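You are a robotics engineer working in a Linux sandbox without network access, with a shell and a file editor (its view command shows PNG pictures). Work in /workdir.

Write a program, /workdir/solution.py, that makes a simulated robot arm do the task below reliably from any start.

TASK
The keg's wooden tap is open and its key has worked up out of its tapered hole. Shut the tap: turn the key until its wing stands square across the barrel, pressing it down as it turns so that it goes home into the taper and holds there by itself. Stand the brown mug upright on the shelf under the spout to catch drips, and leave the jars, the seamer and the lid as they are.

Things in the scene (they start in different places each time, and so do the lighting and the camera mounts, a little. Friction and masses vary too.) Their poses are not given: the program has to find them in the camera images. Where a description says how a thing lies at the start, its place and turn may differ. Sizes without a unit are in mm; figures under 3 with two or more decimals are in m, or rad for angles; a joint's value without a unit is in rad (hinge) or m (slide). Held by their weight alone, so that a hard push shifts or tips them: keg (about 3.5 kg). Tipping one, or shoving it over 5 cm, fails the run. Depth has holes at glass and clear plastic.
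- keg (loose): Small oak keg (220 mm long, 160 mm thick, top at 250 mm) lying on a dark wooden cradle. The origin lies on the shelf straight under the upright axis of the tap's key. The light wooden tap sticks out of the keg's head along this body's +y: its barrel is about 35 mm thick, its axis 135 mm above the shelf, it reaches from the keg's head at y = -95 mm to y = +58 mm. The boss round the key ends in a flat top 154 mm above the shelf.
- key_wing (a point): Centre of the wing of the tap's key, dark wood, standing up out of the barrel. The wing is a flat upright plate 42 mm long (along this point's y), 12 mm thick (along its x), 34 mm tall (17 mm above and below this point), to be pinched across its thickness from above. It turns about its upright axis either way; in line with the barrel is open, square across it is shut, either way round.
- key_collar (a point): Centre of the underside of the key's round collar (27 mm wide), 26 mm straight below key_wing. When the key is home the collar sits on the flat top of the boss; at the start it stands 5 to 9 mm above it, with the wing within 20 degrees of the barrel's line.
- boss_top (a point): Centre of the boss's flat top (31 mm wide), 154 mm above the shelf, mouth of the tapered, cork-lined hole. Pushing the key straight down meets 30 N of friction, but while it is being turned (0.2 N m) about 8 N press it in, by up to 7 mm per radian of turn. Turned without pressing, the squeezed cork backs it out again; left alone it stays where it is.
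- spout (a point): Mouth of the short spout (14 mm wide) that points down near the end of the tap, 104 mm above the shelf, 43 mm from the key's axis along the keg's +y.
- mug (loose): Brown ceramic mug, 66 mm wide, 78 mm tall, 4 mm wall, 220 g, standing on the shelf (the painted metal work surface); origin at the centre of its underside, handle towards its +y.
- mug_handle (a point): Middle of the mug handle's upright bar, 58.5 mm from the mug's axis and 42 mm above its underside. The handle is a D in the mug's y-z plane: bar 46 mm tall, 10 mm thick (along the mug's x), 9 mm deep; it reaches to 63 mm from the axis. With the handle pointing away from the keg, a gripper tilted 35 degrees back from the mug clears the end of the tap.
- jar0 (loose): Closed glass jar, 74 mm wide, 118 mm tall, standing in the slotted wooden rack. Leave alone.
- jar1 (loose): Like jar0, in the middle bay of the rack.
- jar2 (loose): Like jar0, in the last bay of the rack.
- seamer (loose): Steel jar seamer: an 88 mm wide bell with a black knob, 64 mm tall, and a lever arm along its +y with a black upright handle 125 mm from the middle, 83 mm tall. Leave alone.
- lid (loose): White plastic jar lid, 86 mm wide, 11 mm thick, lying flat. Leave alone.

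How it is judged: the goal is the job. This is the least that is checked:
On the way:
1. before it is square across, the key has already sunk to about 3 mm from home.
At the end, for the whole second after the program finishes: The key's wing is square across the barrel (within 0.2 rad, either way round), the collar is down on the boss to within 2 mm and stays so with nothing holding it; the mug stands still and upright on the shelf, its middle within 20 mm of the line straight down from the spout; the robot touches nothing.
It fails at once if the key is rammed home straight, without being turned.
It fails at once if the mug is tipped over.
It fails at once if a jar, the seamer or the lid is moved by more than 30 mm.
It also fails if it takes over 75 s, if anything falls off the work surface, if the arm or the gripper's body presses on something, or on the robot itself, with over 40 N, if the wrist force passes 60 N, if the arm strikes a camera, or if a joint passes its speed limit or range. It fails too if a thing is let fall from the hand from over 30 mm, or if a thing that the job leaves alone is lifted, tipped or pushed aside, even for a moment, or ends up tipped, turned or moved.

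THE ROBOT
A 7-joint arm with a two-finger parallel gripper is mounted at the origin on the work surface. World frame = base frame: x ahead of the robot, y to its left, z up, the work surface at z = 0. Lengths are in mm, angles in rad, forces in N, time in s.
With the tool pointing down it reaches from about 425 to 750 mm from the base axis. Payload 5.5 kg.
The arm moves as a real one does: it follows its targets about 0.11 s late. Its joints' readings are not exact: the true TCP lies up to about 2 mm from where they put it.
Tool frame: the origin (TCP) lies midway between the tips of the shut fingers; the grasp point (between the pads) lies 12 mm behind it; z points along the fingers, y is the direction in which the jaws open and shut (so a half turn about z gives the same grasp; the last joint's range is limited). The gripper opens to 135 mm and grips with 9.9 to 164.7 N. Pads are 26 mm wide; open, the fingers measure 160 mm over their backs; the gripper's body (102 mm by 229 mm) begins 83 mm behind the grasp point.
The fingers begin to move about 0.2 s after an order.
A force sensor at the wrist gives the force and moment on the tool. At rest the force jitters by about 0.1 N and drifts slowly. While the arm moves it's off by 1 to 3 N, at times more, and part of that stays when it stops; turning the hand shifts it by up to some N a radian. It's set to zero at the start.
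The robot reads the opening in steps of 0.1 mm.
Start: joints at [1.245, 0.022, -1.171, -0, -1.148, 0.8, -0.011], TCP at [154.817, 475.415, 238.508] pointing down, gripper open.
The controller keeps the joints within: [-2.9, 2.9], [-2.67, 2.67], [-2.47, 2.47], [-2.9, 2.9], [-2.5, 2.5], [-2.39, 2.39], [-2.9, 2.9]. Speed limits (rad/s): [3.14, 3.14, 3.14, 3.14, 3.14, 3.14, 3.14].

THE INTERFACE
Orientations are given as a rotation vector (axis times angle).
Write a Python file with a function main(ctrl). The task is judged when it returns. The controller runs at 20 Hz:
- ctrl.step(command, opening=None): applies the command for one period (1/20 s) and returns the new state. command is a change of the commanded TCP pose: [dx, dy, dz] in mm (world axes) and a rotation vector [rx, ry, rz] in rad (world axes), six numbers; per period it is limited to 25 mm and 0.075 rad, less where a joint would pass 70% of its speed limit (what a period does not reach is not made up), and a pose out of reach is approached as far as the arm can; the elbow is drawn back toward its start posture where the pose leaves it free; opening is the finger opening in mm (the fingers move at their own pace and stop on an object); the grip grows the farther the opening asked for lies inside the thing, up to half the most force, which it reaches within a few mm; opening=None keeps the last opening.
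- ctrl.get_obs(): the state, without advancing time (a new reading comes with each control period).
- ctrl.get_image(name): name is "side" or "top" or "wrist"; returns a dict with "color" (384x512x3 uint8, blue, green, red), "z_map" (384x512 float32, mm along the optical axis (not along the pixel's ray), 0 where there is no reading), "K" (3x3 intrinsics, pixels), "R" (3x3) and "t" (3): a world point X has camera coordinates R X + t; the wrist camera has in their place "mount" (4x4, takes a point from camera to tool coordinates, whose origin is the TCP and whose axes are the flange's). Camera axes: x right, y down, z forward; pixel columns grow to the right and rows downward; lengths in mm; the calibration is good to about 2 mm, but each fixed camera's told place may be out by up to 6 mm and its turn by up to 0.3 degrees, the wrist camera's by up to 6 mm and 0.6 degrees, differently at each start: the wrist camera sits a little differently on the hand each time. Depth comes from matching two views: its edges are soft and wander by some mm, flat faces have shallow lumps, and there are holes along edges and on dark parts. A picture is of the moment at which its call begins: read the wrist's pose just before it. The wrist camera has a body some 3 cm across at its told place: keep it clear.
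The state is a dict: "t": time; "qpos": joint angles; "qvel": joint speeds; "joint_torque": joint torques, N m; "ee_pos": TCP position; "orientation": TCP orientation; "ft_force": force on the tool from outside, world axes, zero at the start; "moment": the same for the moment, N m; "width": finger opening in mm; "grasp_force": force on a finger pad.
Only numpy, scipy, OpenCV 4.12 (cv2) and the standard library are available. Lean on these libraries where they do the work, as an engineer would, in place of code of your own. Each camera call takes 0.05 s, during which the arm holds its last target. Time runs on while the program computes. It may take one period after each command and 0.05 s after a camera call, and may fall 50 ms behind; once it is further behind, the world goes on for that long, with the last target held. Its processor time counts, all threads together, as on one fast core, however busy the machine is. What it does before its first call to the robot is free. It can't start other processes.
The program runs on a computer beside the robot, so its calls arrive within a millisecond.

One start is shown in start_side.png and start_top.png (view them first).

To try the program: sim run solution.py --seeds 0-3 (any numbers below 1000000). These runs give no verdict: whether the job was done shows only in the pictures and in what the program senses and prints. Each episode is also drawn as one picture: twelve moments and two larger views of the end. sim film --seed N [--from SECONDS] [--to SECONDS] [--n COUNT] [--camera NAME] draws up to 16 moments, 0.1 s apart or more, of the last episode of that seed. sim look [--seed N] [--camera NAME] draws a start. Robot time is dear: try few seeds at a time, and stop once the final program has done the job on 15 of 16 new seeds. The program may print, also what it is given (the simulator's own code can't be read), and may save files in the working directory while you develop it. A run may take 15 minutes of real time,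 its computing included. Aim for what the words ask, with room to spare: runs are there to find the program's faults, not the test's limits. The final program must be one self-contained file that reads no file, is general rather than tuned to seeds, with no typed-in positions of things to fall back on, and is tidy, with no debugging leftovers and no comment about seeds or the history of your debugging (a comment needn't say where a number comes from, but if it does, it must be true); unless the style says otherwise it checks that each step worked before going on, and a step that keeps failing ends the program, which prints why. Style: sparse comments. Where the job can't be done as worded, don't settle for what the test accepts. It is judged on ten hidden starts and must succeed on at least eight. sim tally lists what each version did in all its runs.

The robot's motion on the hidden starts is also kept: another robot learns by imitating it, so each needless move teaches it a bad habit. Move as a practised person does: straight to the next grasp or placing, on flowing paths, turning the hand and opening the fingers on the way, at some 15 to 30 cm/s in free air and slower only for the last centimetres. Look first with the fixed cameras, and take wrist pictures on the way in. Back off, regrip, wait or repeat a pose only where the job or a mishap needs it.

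View /workdir/start_side.png

View /workdir/start_top.png

```bash
cd /workdir; ls -la; sim --help; sim run --help; sim look --help; sim film --help; nproc; python3 -c "import scipy,matplotlib;print(scipy.__version__)"
```

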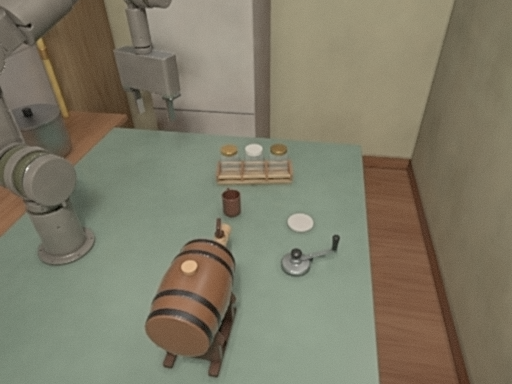

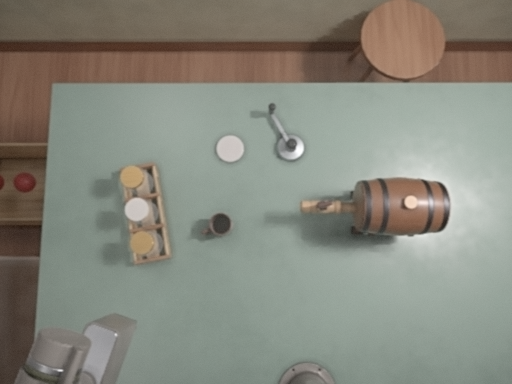

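```text
total 476
drwxr-xr-x  3 agent agent   4096 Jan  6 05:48 .
drwxr-xr-x 23 root  root    4096 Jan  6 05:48 ..
drwxr-xr-x  2 agent agent   4096 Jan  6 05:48 pics
-rw-r--r--  1 agent agent 253843 Jan  1  1970 start_side.png
-rw-r--r--  1 agent agent 219725 Jan  1  1970 start_top.png
usage: sim [-h] {run,look,film,tally} ...

positional arguments:
  {run,look,film,tally}

options:
  -h, --help            show this help message and exit
usage: sim run [-h] [--seeds SEEDS] [--film] program

positional arguments:
  program

options:
  -h, --help     show this help message and exit
  --seeds SEEDS
  --film
usage: sim look [-h] [--seed SEED] [--camera CAMERA]

options:
  -h, --help       show this help message and exit
  --seed SEED
  --camera CAMERA
usage: sim film [-h] [--seed SEED] [--from START] [--to STOP] [--n N]
                [--camera CAMERA]

options:
  -h, --help       show this help message and exit
  --seed SEED
  --from START
  --to STOP
  --n N
  --camera CAMERA
4
Traceback (most recent call last):
  File "<string>", line 1, in <module>
    import scipy,matplotlib;print(scipy.__version__)
    ^^^^^^^^^^^^^^^^^^^^^^^
ModuleNotFoundError: No module named 'matplotlib'
```

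```bash
cd /workdir; mkdir -p data; cat > cap.py <<'E'
import pickle,glob,numpy as np
def main(ctrl):
    o=ctrl.get_obs()
    d={n:ctrl.get_image(n) for n in ("side","top","wrist")}
    d['top2']=ctrl.get_image('top')
    d['obs']=o
    n=len(glob.glob('data/s*.pkl'))
    pickle.dump(d,open(f'data/s{n}.pkl','wb'))
    np.set_printoptions(precision=3,suppress=True)
    if n==0:
        print(o)
        for k in ("side","top","wrist"): print(k,{a:b for a,b in d[k].items() if a not in('color','z_map')})
E
for s in 0 1 2 3 4 5 6 7; do sim run cap.py --seeds $s; done; ls data pics
```

```text
seed 0: ran (1.5 s)
  peaks (forces smoothed over 0.04 s; joint_speed as a share of its limit): {'wrist_N': 0.04, 'joint_speed': 0.0}
  printed:
    {'t': 0.0, 'qpos': array([ 1.245,  0.023, -1.172,  0.   , -1.148,  0.8  , -0.011]), 'qvel': array([-0.003, -0.001, -0.003, -0.   ,  0.001,  0.004,  0.001]), 'joint_torque': array([ -0.004, -40.435,  47.177,  -2.208,   4.073,  -0.02 ,   0.004]), 'ee_pos': array([154.674, 475.107, 237.97 ]), 'orientation': array([ 1.845, -2.541,  0.001]), 'ft_force': array([0., 0., 0.]), 'moment': array([-0.003, -0.002, -0.004]), 'grasp_force': 0.0, 'width': 135.219}
    side {'K': array([[374.638,   0.   , 253.71 ],
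           [  0.   , 374.638, 199.202],
           [  0.   ,   0.   ,   1.   ]]), 'R': array([[ 0.974,  0.225,  0.008],
           [ 0.142, -0.587, -0.797],
           [-0.175,  0.778, -0.604]]), 't': array([-601.459,  108.876, 1199.856])}
    top {'K': array([[426.99 ,   0.   , 254.881],
           [  0.   , 426.99 , 191.457],
           [  0.   ,   0.   ,   1.   ]]), 'R': array([[-0.007, -1.   ,  0.002],
           [-0.988,  0.007, -0.152],
           [ 0.152, -0.003, -0.988]]), 't': array([ 151.718,  592.529, 1213.97 ])}
    wrist {'K': array([[291.   ,   0.   , 251.623],
           [  0.   , 291.   , 190.493],
           [  0.   ,   0.   ,   1.   ]]), 'mount': array([[   0.   ,   -0.952,   -0.305,   96.971],
           [   1.   ,    0.001,   -0.001,   -7.857],
           [   0.001,   -0.305,    0.952, -194.352],
           [   0.   ,    0.   ,    0.   ,    1.   ]])}
1 run
seed 1: ran (1.5 s)
  peaks (forces smoothed over 0.04 s; joint_speed as a share of its limit): {'wrist_N': 0.04, 'joint_speed': 0.0}
1 run
seed 2: ran (1.5 s)
  peaks (forces smoothed over 0.04 s; joint_speed as a share of its limit): {'wrist_N': 0.04, 'joint_speed': 0.0}
1 run
seed 3: ran (1.5 s)
  peaks (forces smoothed over 0.04 s; joint_speed as a share of its limit): {'wrist_N': 0.04, 'joint_speed': 0.0}
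1 run
seed 4: ran (1.5 s)
  peaks (forces smoothed over 0.04 s; joint_speed as a share of its limit): {'wrist_N': 0.04, 'joint_speed': 0.0}
1 run
seed 5: ran (1.5 s)
  peaks (forces smoothed over 0.04 s; joint_speed as a share of its limit): {'wrist_N': 0.04, 'joint_speed': 0.0}
1 run
seed 6: ran (1.5 s)
  peaks (forces smoothed over 0.04 s; joint_speed as a share of its limit): {'wrist_N': 0.04, 'joint_speed': 0.0}
1 run
seed 7: ran (1.5 s)
  peaks (forces smoothed over 0.04 s; joint_speed as a share of its limit): {'wrist_N': 0.04, 'joint_speed': 0.0}
1 run
data:
s0.pkl
s1.pkl
s2.pkl
s3.pkl
s4.pkl
s5.pkl
s6.pkl
s7.pkl

pics:
```

```bash
cd /workdir; cat > v.py <<'E'
import pickle,numpy as np,cv2
D=[pickle.load(open(f'data/s{i}.pkl','rb')) for i in range(8)]
for c in ('top','side'):
    cv2.imwrite(f'pics/all_{c}.png',np.vstack([np.hstack([D[i*3+j][c]['color'] if i*3+j<8 else D[0]['wrist']['color'] for j in range(3)]) for i in range(3)]))
for d in D:
    print([np.round(-d[c]['R'].T@d[c]['t']) for c in('top','side')], np.round(d['wrist']['mount'][:3,2:].T,3).tolist())
E
python3 v.py
```

View /workdir/pics/all_top.png

View /workdir/pics/all_side.png

```text
[array([ 403.,  151., 1289.]), array([ 780., -734.,  816.])] [[-0.305, -0.001, 0.952], [96.971, -7.857, -194.352]]
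[array([ 385.,  162., 1311.]), array([ 780., -720.,  831.])] [[-0.305, -0.001, 0.952], [96.971, -7.856, -194.355]]
[array([ 397.,  179., 1316.]), array([ 776., -716.,  852.])] [[-0.305, -0.001, 0.952], [96.97, -7.854, -194.357]]
[array([ 410.,  162., 1317.]), array([ 760., -710.,  817.])] [[-0.305, -0.001, 0.952], [96.97, -7.856, -194.354]]
[array([ 386.,  148., 1314.]), array([ 795., -747.,  845.])] [[-0.305, -0.001, 0.952], [96.972, -7.855, -194.355]]
[array([ 395.,  173., 1302.]), array([ 763., -723.,  836.])] [[-0.305, -0.001, 0.952], [96.969, -7.855, -194.356]]
[array([ 422.,  147., 1304.]), array([ 780., -733.,  829.])] [[-0.305, -0.001, 0.952], [96.971, -7.856, -194.354]]
[array([ 382.,  152., 1295.]), array([ 762., -738.,  837.])] [[-0.305, -0.001, 0.952], [96.972, -7.854, -194.356]]
```

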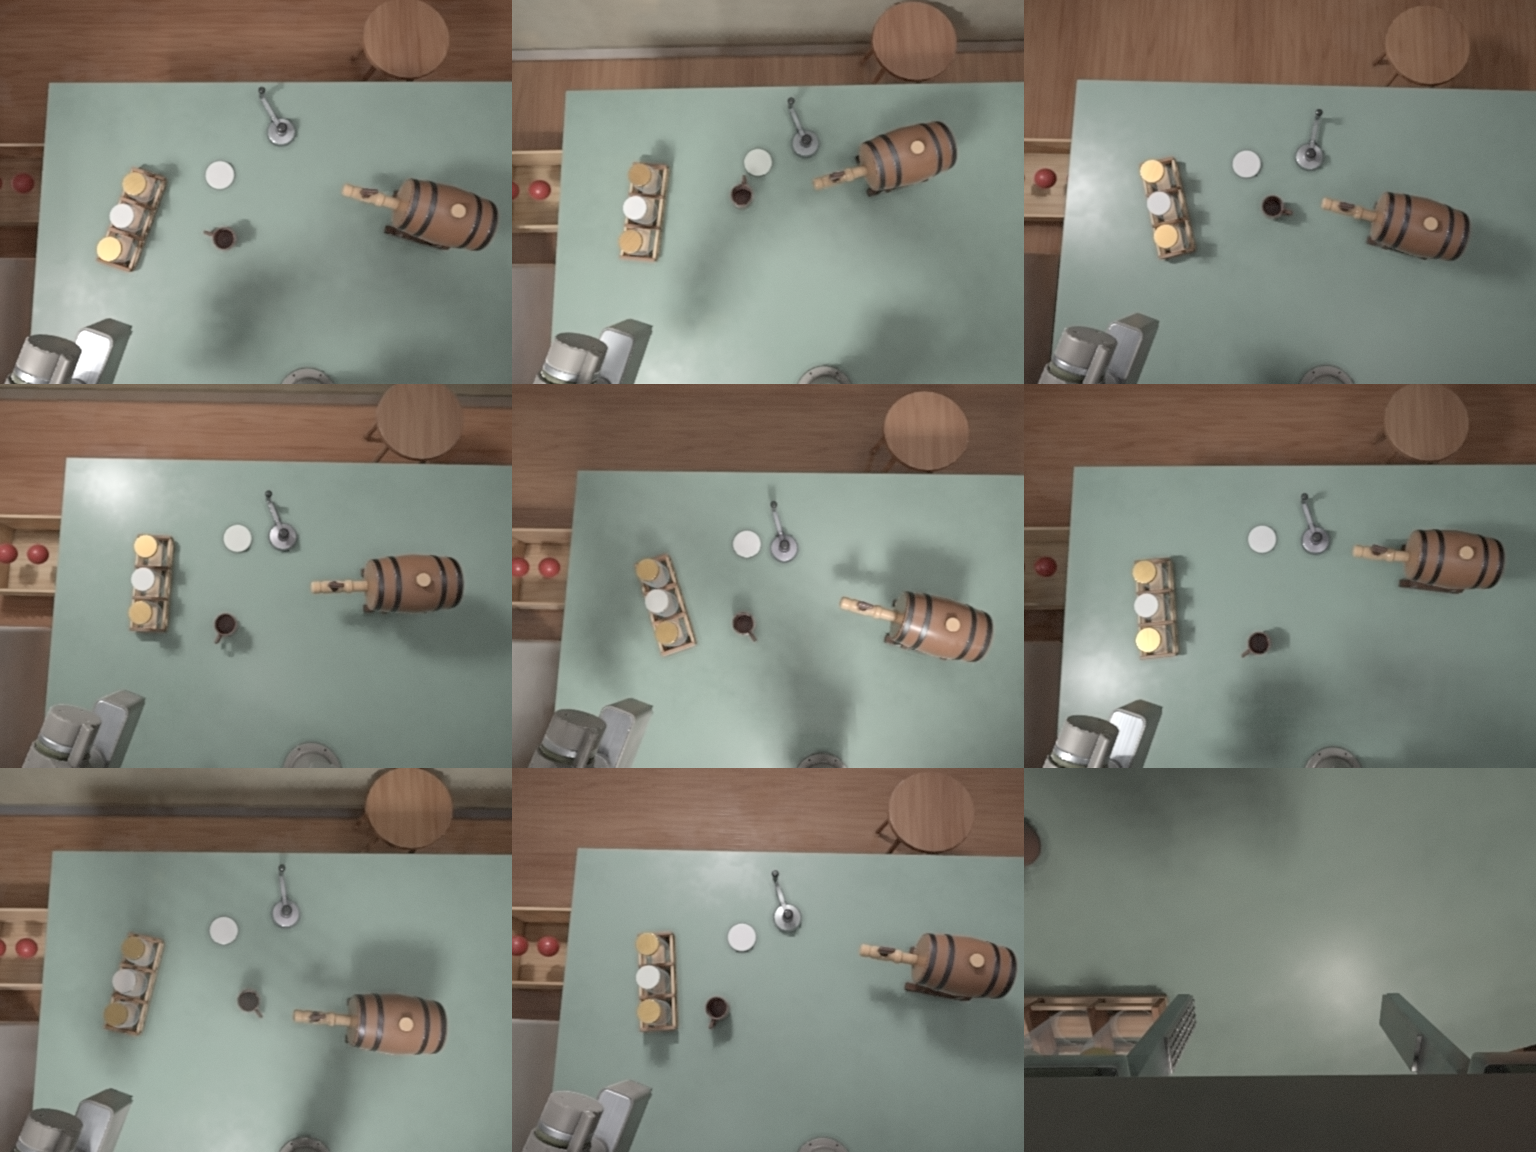

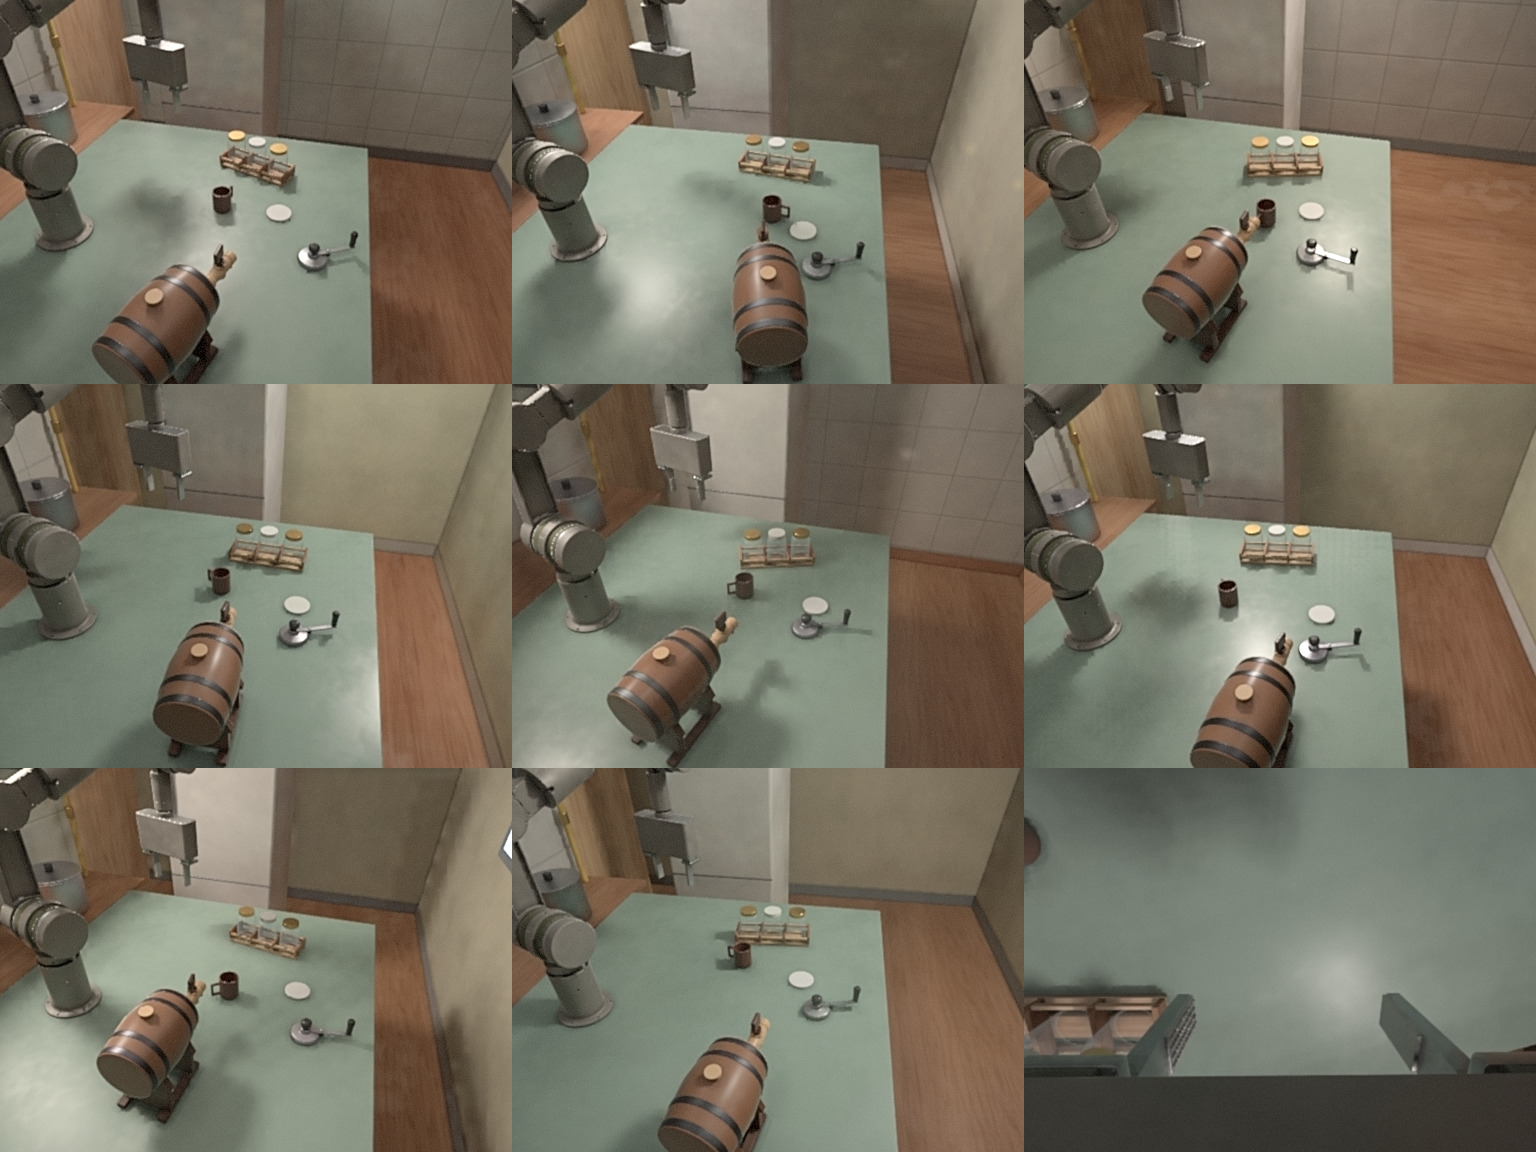

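```bash
cd /workdir; cat > v2.py <<'E'
import pickle,numpy as np,cv2
D=[pickle.load(open(f'data/s{i}.pkl','rb')) for i in range(8)]
def cloud(im):
    z=im['z_map'];v,u=np.indices(z.shape);K=im['K']
    P=np.stack([(u-K[0,2])/K[0,0]*z,(v-K[1,2])/K[1,1]*z,z],-1)
    return (P-im['t'])@im['R']
rows=[]
for i in (0,1,2,7):
    r=[]
    for c in('top','side'):
        im=D[i][c];W=cloud(im)
        h=cv2.applyColorMap(np.clip((W[...,2]+20)/280*255,0,255).astype(np.uint8),cv2.COLORMAP_TURBO);h[im['z_map']==0]=0
        sl=(slice(80,280),slice(90,512)) if c=='top' else (slice(120,320),slice(130,380))
        r.append(cv2.resize(h[sl],None,fx=2,fy=2,interpolation=cv2.INTER_NEAREST))
    rows.append(np.hstack(r))
cv2.imwrite('pics/d.png',np.vstack(rows))
E
python3 v2.py
```

View /workdir/pics/d.png

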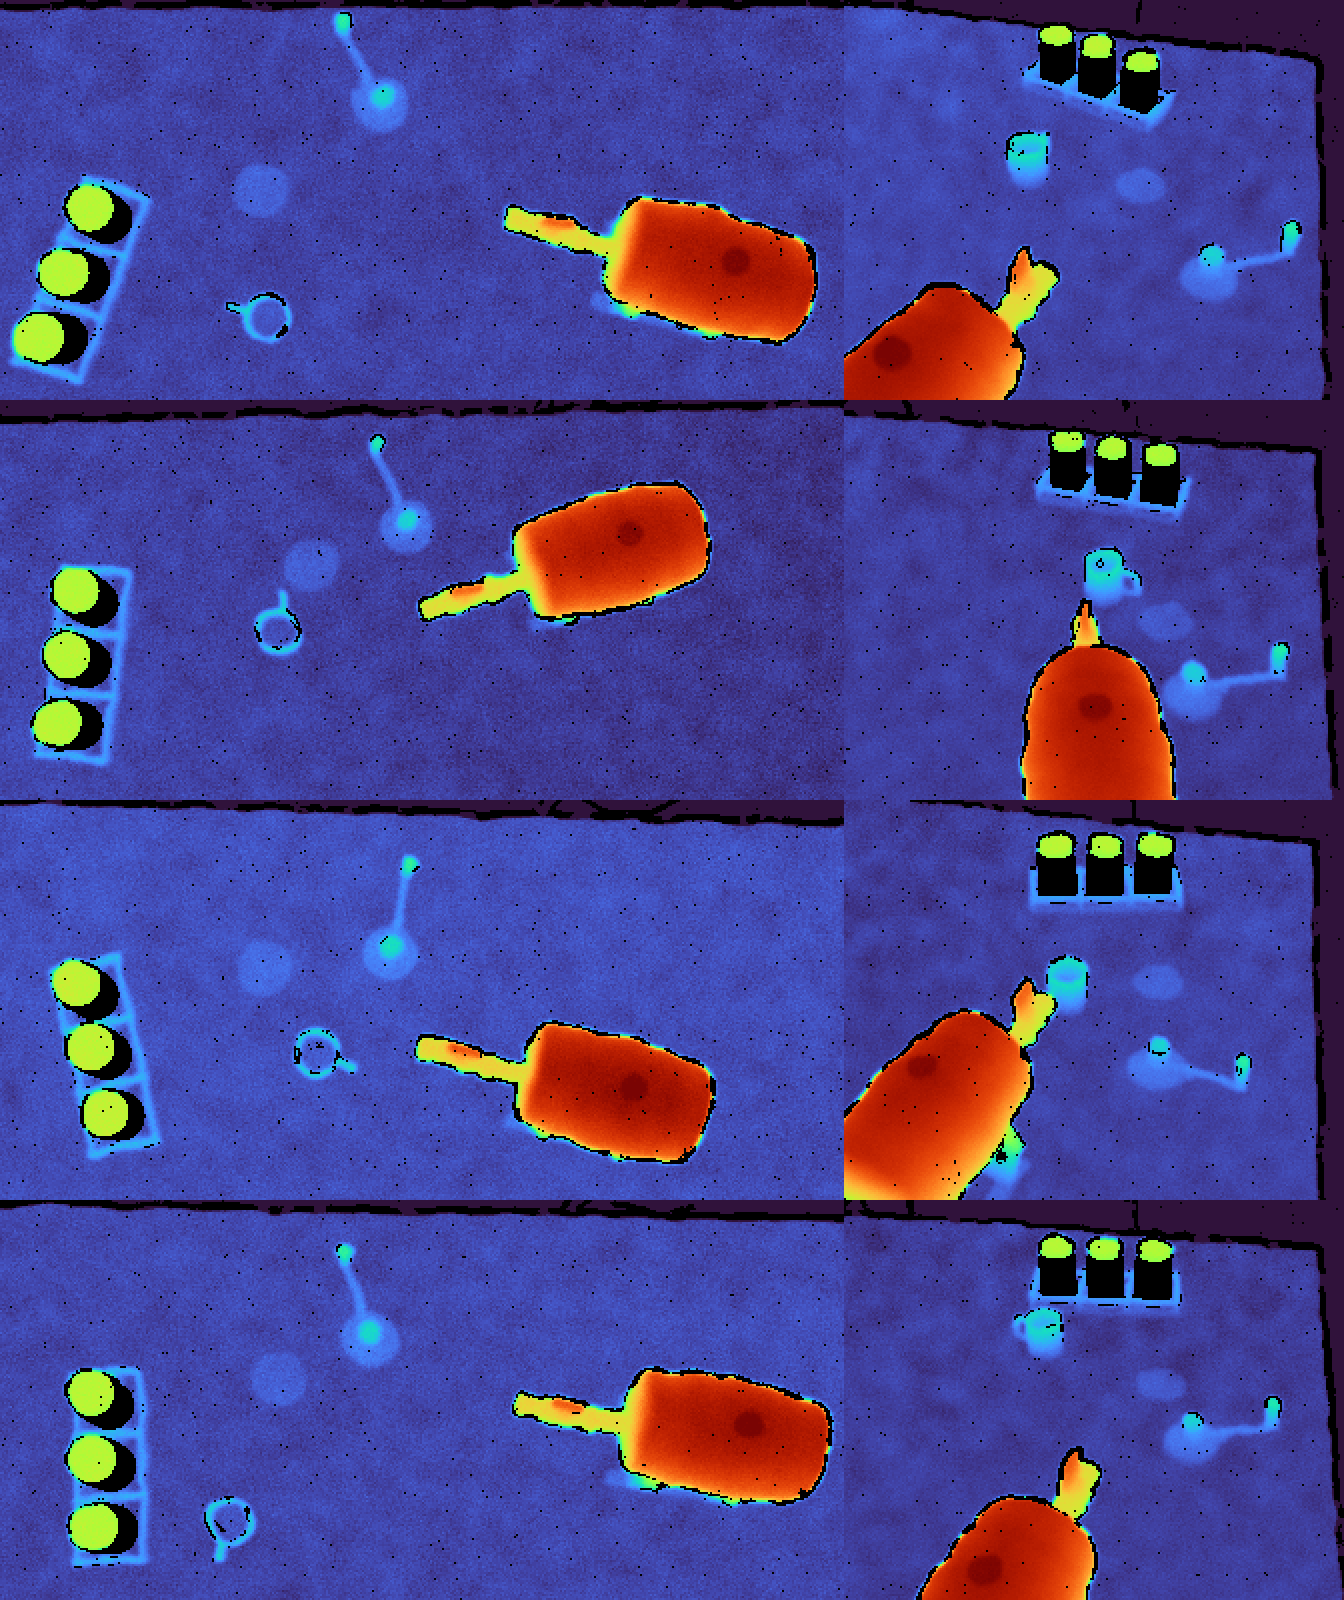

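```bash
cd /workdir; cat > v3.py <<'E'
import pickle,numpy as np,cv2
D=[pickle.load(open(f'data/s{i}.pkl','rb')) for i in range(8)]
def cloud(im):
    z=im['z_map'];v,u=np.indices(z.shape);K=im['K']
    P=np.stack([(u-K[0,2])/K[0,0]*z,(v-K[1,2])/K[1,1]*z,z],-1)
    if 'mount' in im: return P@im['mount'][:3,:3].T+im['mount'][:3,3]
    return (P-im['t'])@im['R']
rows=[]
for i in (0,1,2,3):
    im=D[i]['wrist'];W=cloud(im)
    h=cv2.applyColorMap(np.clip((W[...,2]+100)/130*255,0,255).astype(np.uint8),cv2.COLORMAP_TURBO);h[im['z_map']==0]=0
    sl=(slice(200,340),slice(60,480))
    rows.append(cv2.resize(np.hstack([im['color'][sl],h[sl]]),None,fx=2,fy=2,interpolation=cv2.INTER_NEAREST))
cv2.imwrite('pics/d.png',np.vstack(rows))
for d in D:
    W=cloud(d['top']);ok=(d['top']['z_map']>0)&(W[...,0]>250)&(abs(W[...,1])<600)&(W[...,0]<900)
    tap=W[ok&(W[...,2]>175)&(W[...,2]<205)]
    tap=tap[tap[:,1]>tap[:,1].max()-40]
    print(tap.mean(0).round(), d['wrist']['K'][:2].ravel())
E
python3 v3.py
```

View /workdir/pics/d.png

```text
[251. 489. 197.] [291.00048101   0.         251.62275985   0.         291.00048101
 190.49276406]
[608. -20. 190.] [291.00048101   0.         251.62275985   0.         291.00048101
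 190.49276406]
[540. -24. 191.] [291.00048101   0.         251.62275985   0.         291.00048101
 190.49276406]
[532. -40. 194.] [291.00048101   0.         251.62275985   0.         291.00048101
 190.49276406]
[494. -90. 190.] [291.00048101   0.         251.62275985   0.         291.00048101
 190.49276406]
[ 628. -112.  190.] [291.00048101   0.         251.62275985   0.         291.00048101
 190.49276406]
[429. -13. 194.] [291.00048101   0.         251.62275985   0.         291.00048101
 190.49276406]
[ 596. -137.  193.] [291.00048101   0.         251.62275985   0.         291.00048101
 190.49276406]
```

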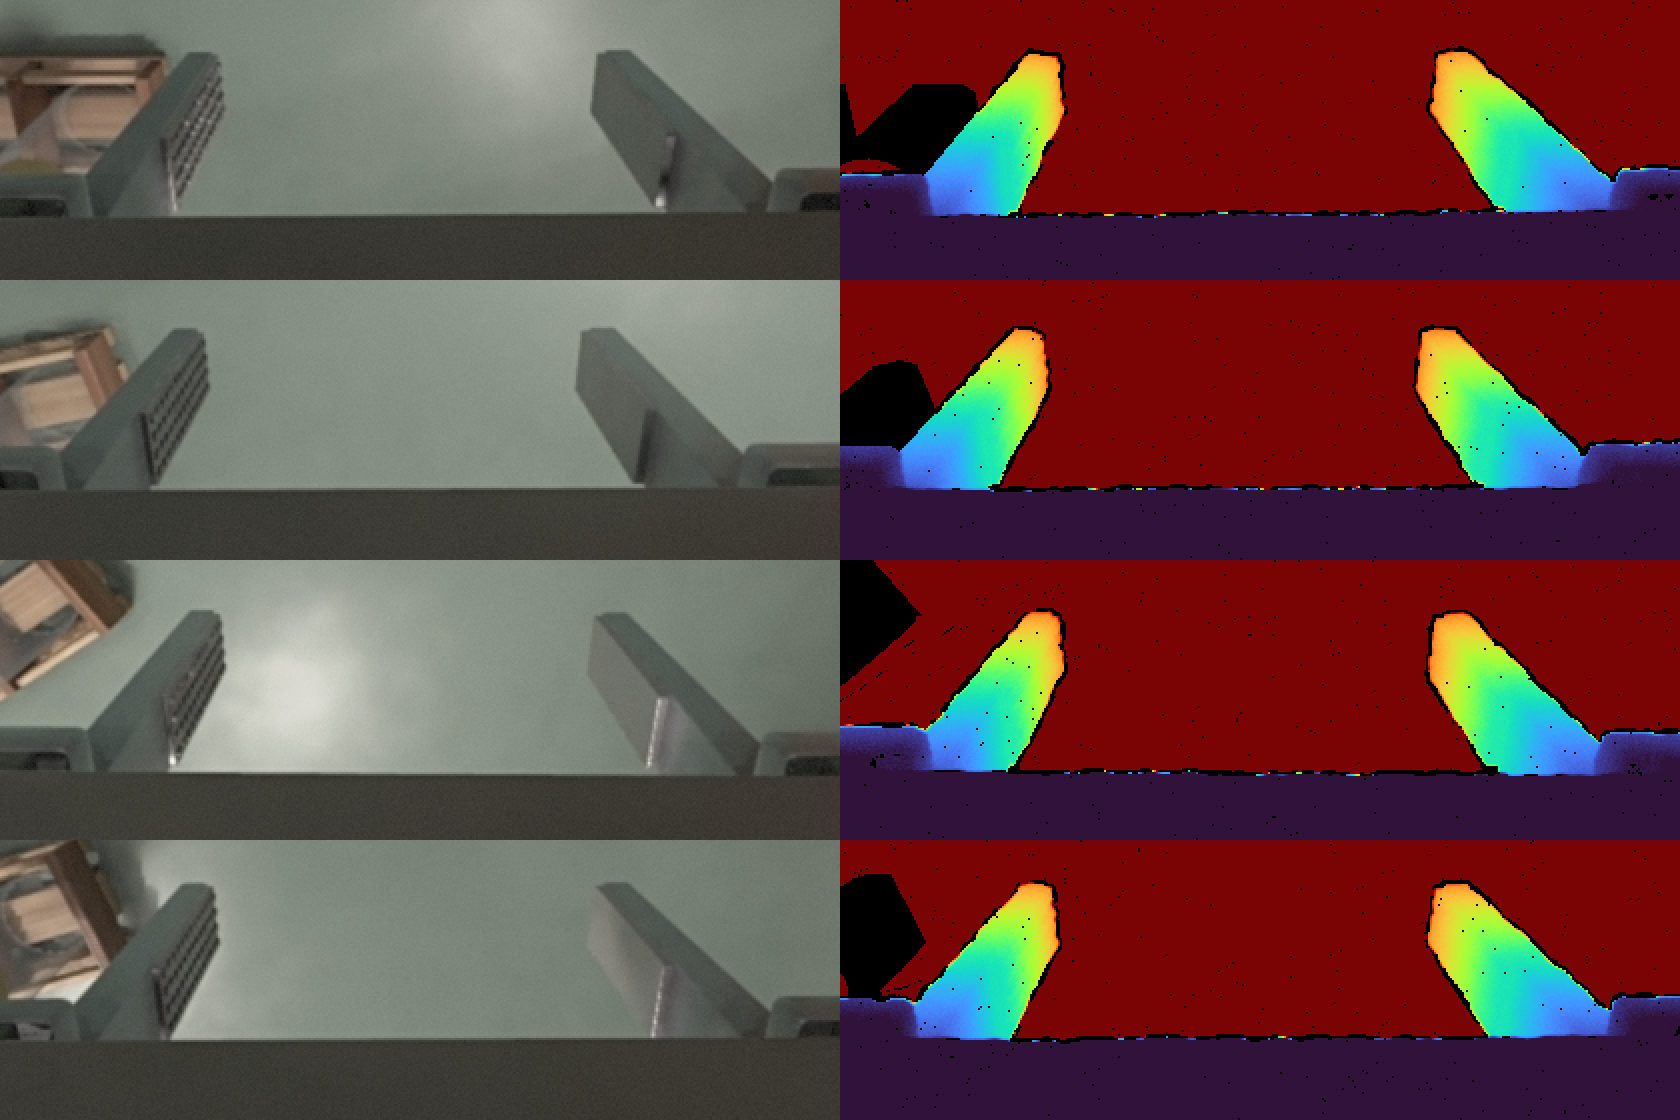

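```bash
cd /workdir; cat > u.py <<'E'
import pickle,numpy as np,cv2
np.set_printoptions(precision=2,suppress=True,linewidth=160)
def cloud(im):
    z=im['z_map'];v,u=np.indices(z.shape);K=im['K']
    P=np.stack([(u-K[0,2])/K[0,0]*z,(v-K[1,2])/K[1,1]*z,z],-1)
    if 'mount' in im: return P@im['mount'][:3,:3].T+im['mount'][:3,3]
    return (P-im['t'])@im['R']
def scat(a,b,la,lb,s=4,col=None,g=10):
    W=int((la[1]-la[0])*s);H=int((lb[1]-lb[0])*s);I=np.full((H,W,3),255,np.uint8)
    for x in range(int(np.ceil(la[0]/g))*g,int(la[1]),g): I[:,int((x-la[0])*s)]=(255,150,150) if x==0 else 220
    for x in range(int(np.ceil(lb[0]/g))*g,int(lb[1]),g): I[H-1-int((x-lb[0])*s)]=(255,150,150) if x==0 else 220
    u=((a-la[0])*s).astype(int);v=H-2-((b-lb[0])*s).astype(int);k=(u>=0)&(u<W-1)&(v>=0)&(v<H-1)
    for du in(0,1):
        for dv in (0,1): I[v[k]+dv,u[k]+du]=0 if col is None else col[k]
    I[:,0]=0;I[0]=0
    return I
E
cat > v4.py <<'E'
from u import *
D=[pickle.load(open(f'data/s{i}.pkl','rb')) for i in range(8)]
rows=[]
for d in D[:4]:
    im=d['wrist'];P=cloud(im)[im['z_map']>0];P=P[(P[:,2]<30)&(P[:,2]>-110)]
    Q=P[(P[:,2]>-60)]
    rows.append(np.hstack([scat(P[:,1],P[:,2],(-110,110),(-105,15),3),scat(P[:,0],P[:,2],(-30,60),(-105,15),3),scat(Q[:,1],Q[:,0],(-110,110),(-60,60),3)]))
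cv2.imwrite('pics/d.png',np.vstack(rows))
E
python3 v4.py
```

View /workdir/pics/d.png

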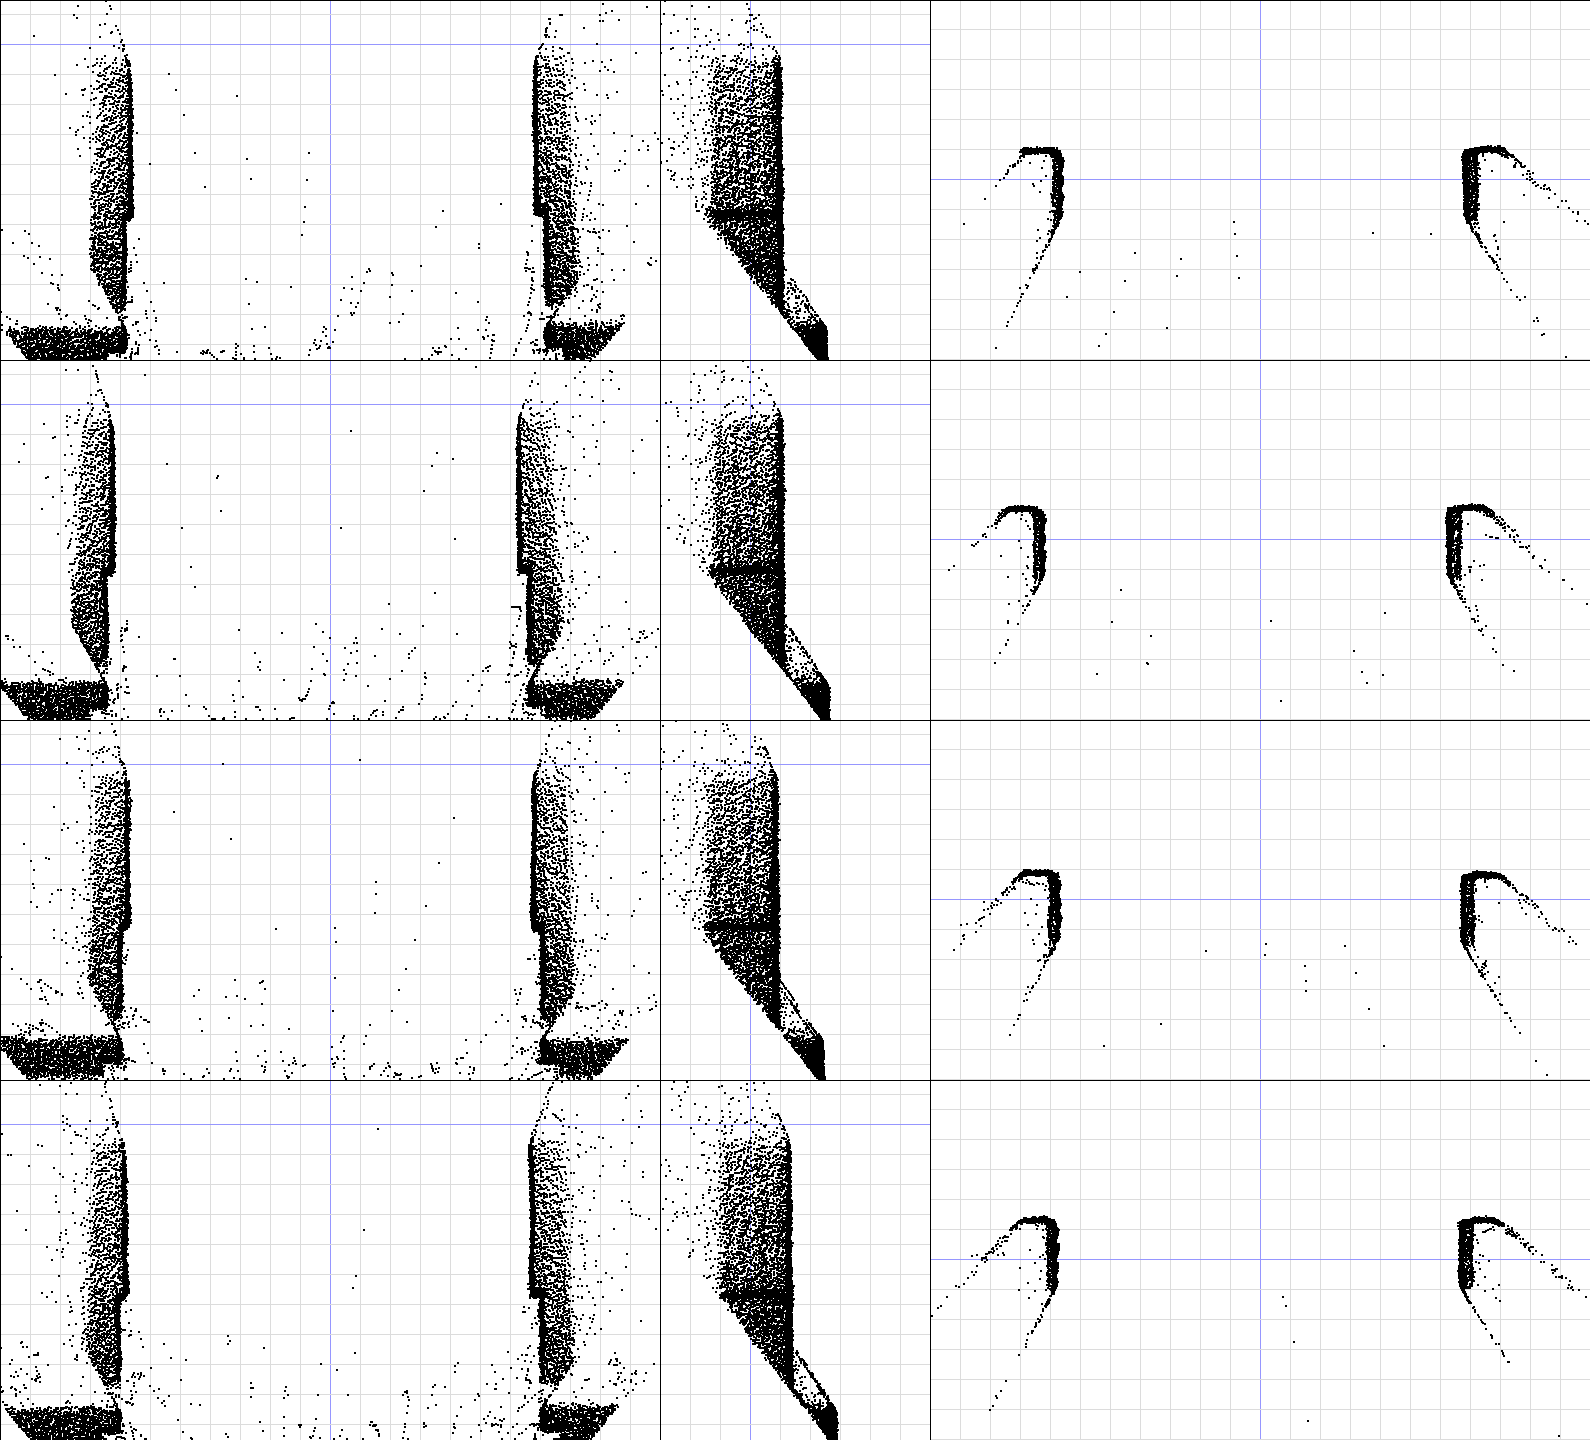

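```bash
cd /workdir; cat > ex.py <<'E'
import pickle,numpy as np
from scipy.spatial.transform import Rotation as Ro
def main(ctrl):
    o=ctrl.get_obs();S={'p':o['ee_pos'].copy(),'R':Ro.from_rotvec(o['orientation'])};log=[];ims=[]
    def pose(yaw,tilt=0): return Ro.from_euler('z',yaw,degrees=True)*Ro.from_euler('y',tilt,degrees=True)*Ro.from_euler('x',np.pi)
    def go(p,R,T,w=None,hold=6):
        p0,R0=S['p'],S['R'];rv=(R*R0.inv()).as_rotvec();n=int(T*20)
        for i in range(1,n+hold+1):
            s=min(1,i/n);s=s*s*(3-2*s)
            pn=p0+(np.array(p)-p0)*s;Rn=Ro.from_rotvec(rv*s)*R0
            o=ctrl.step(np.r_[pn-S['p'],(Rn*S['R'].inv()).as_rotvec()],w);S['p'],S['R']=pn,Rn
            log.append(dict(o,cp=pn,cr=Rn.as_rotvec()))
        o=ctrl.get_obs();ims.append((o,ctrl.get_image('wrist')))
        print(np.round(o['ee_pos']-p,1),np.round((Ro.from_rotvec(o['orientation'])*R.inv()).as_rotvec(),3),np.round(o['qpos'],2),np.round(o['ft_force'],1))
    go([430,270,250],pose(180),2)
    go([420,260,150],pose(180,25),1.5,40)
    go([480,200,230],pose(90,25),2)
    go([500,150,230],pose(90,45),1)
    go([500,150,230],pose(135,-25),2)
    go([532,-30,290],pose(90),2)
    go([532,-38,240],pose(90),1)
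    go([532,-38,250],pose(180),2)
    go([532,-38,250],pose(270),2)
    go([600,150,250],pose(270,-30),2)
    pickle.dump((log,ims),open('data/ex.pkl','wb'))
E
sim run ex.py --seeds 3; ls pics
```

```text
seed 3: ran (22.3 s)
  peaks (forces smoothed over 0.04 s; joint_speed as a share of its limit): {'wrist_N': 1.4, 'joint_speed': 0.37}
  printed:
    [-0.2  0.7  0.5] [ 0.001 -0.001  0.   ] [ 0.55  0.05 -1.12  0.   -1.14  0.83  0.55] [ 0.2 -2.3 -0.8]
    [0.4 0.4 0.7] [ 0.    -0.001 -0.001] [ 0.92 -0.44 -1.85 -0.35 -1.17  0.29  0.91] [ 0.2 -2.2  0.2]
    [0.2 0.1 0.8] [-0.002 -0.002  0.001] [ 0.73  0.35 -0.94 -0.38 -1.08  1.04  2.14] [-2.  -2.7  0.4]
    [0.1 0.4 0.3] [-0.001  0.    -0.001] [ 0.82  0.55 -0.89 -0.65 -1.04  1.18  2.13] [-1.9 -2.7  0.7]
    [0.2 0.3 0.7] [-0.002 -0.002  0.   ] [-0.03  0.38 -0.88  0.36 -1.05  1.12  0.91] [-0.9 -3.1 -0.9]
    [0.4 0.4 0.6] [-0.001 -0.     0.   ] [-0.07  0.14 -0.96 -0.   -1.08  0.96  1.51] [-2.2 -3.2 -0.5]
    [ 0.  -0.2  0.5] [-0.002  0.    -0.001] [-0.08  0.11 -1.09 -0.   -1.09  0.85  1.49] [-2.1 -2.9 -0.4]
    [ 0.6 -1.   1.9] [-0.003 -0.006 -0.001] [-0.08  0.11 -1.06 -0.   -1.1   0.87 -0.08] [ 0.3 -2.4 -0.1]
    [0.2 0.2 0.6] [ 0.001 -0.    -0.   ] [-0.08  0.12 -1.06  0.   -1.1   0.87 -1.65] [-0.2 -0.  -0.6]
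    [0.2 0.4 0.6] [ 0.002  0.    -0.   ] [ 0.6   0.63 -0.63 -0.51 -0.87  1.26 -1.19] [-0.3 -0.1 -1.1]
seed 3 drawn, picture: /workdir/pics/film_9_3.png
1 run
all_side.png
all_top.png
d.png
film_9_3.png
```

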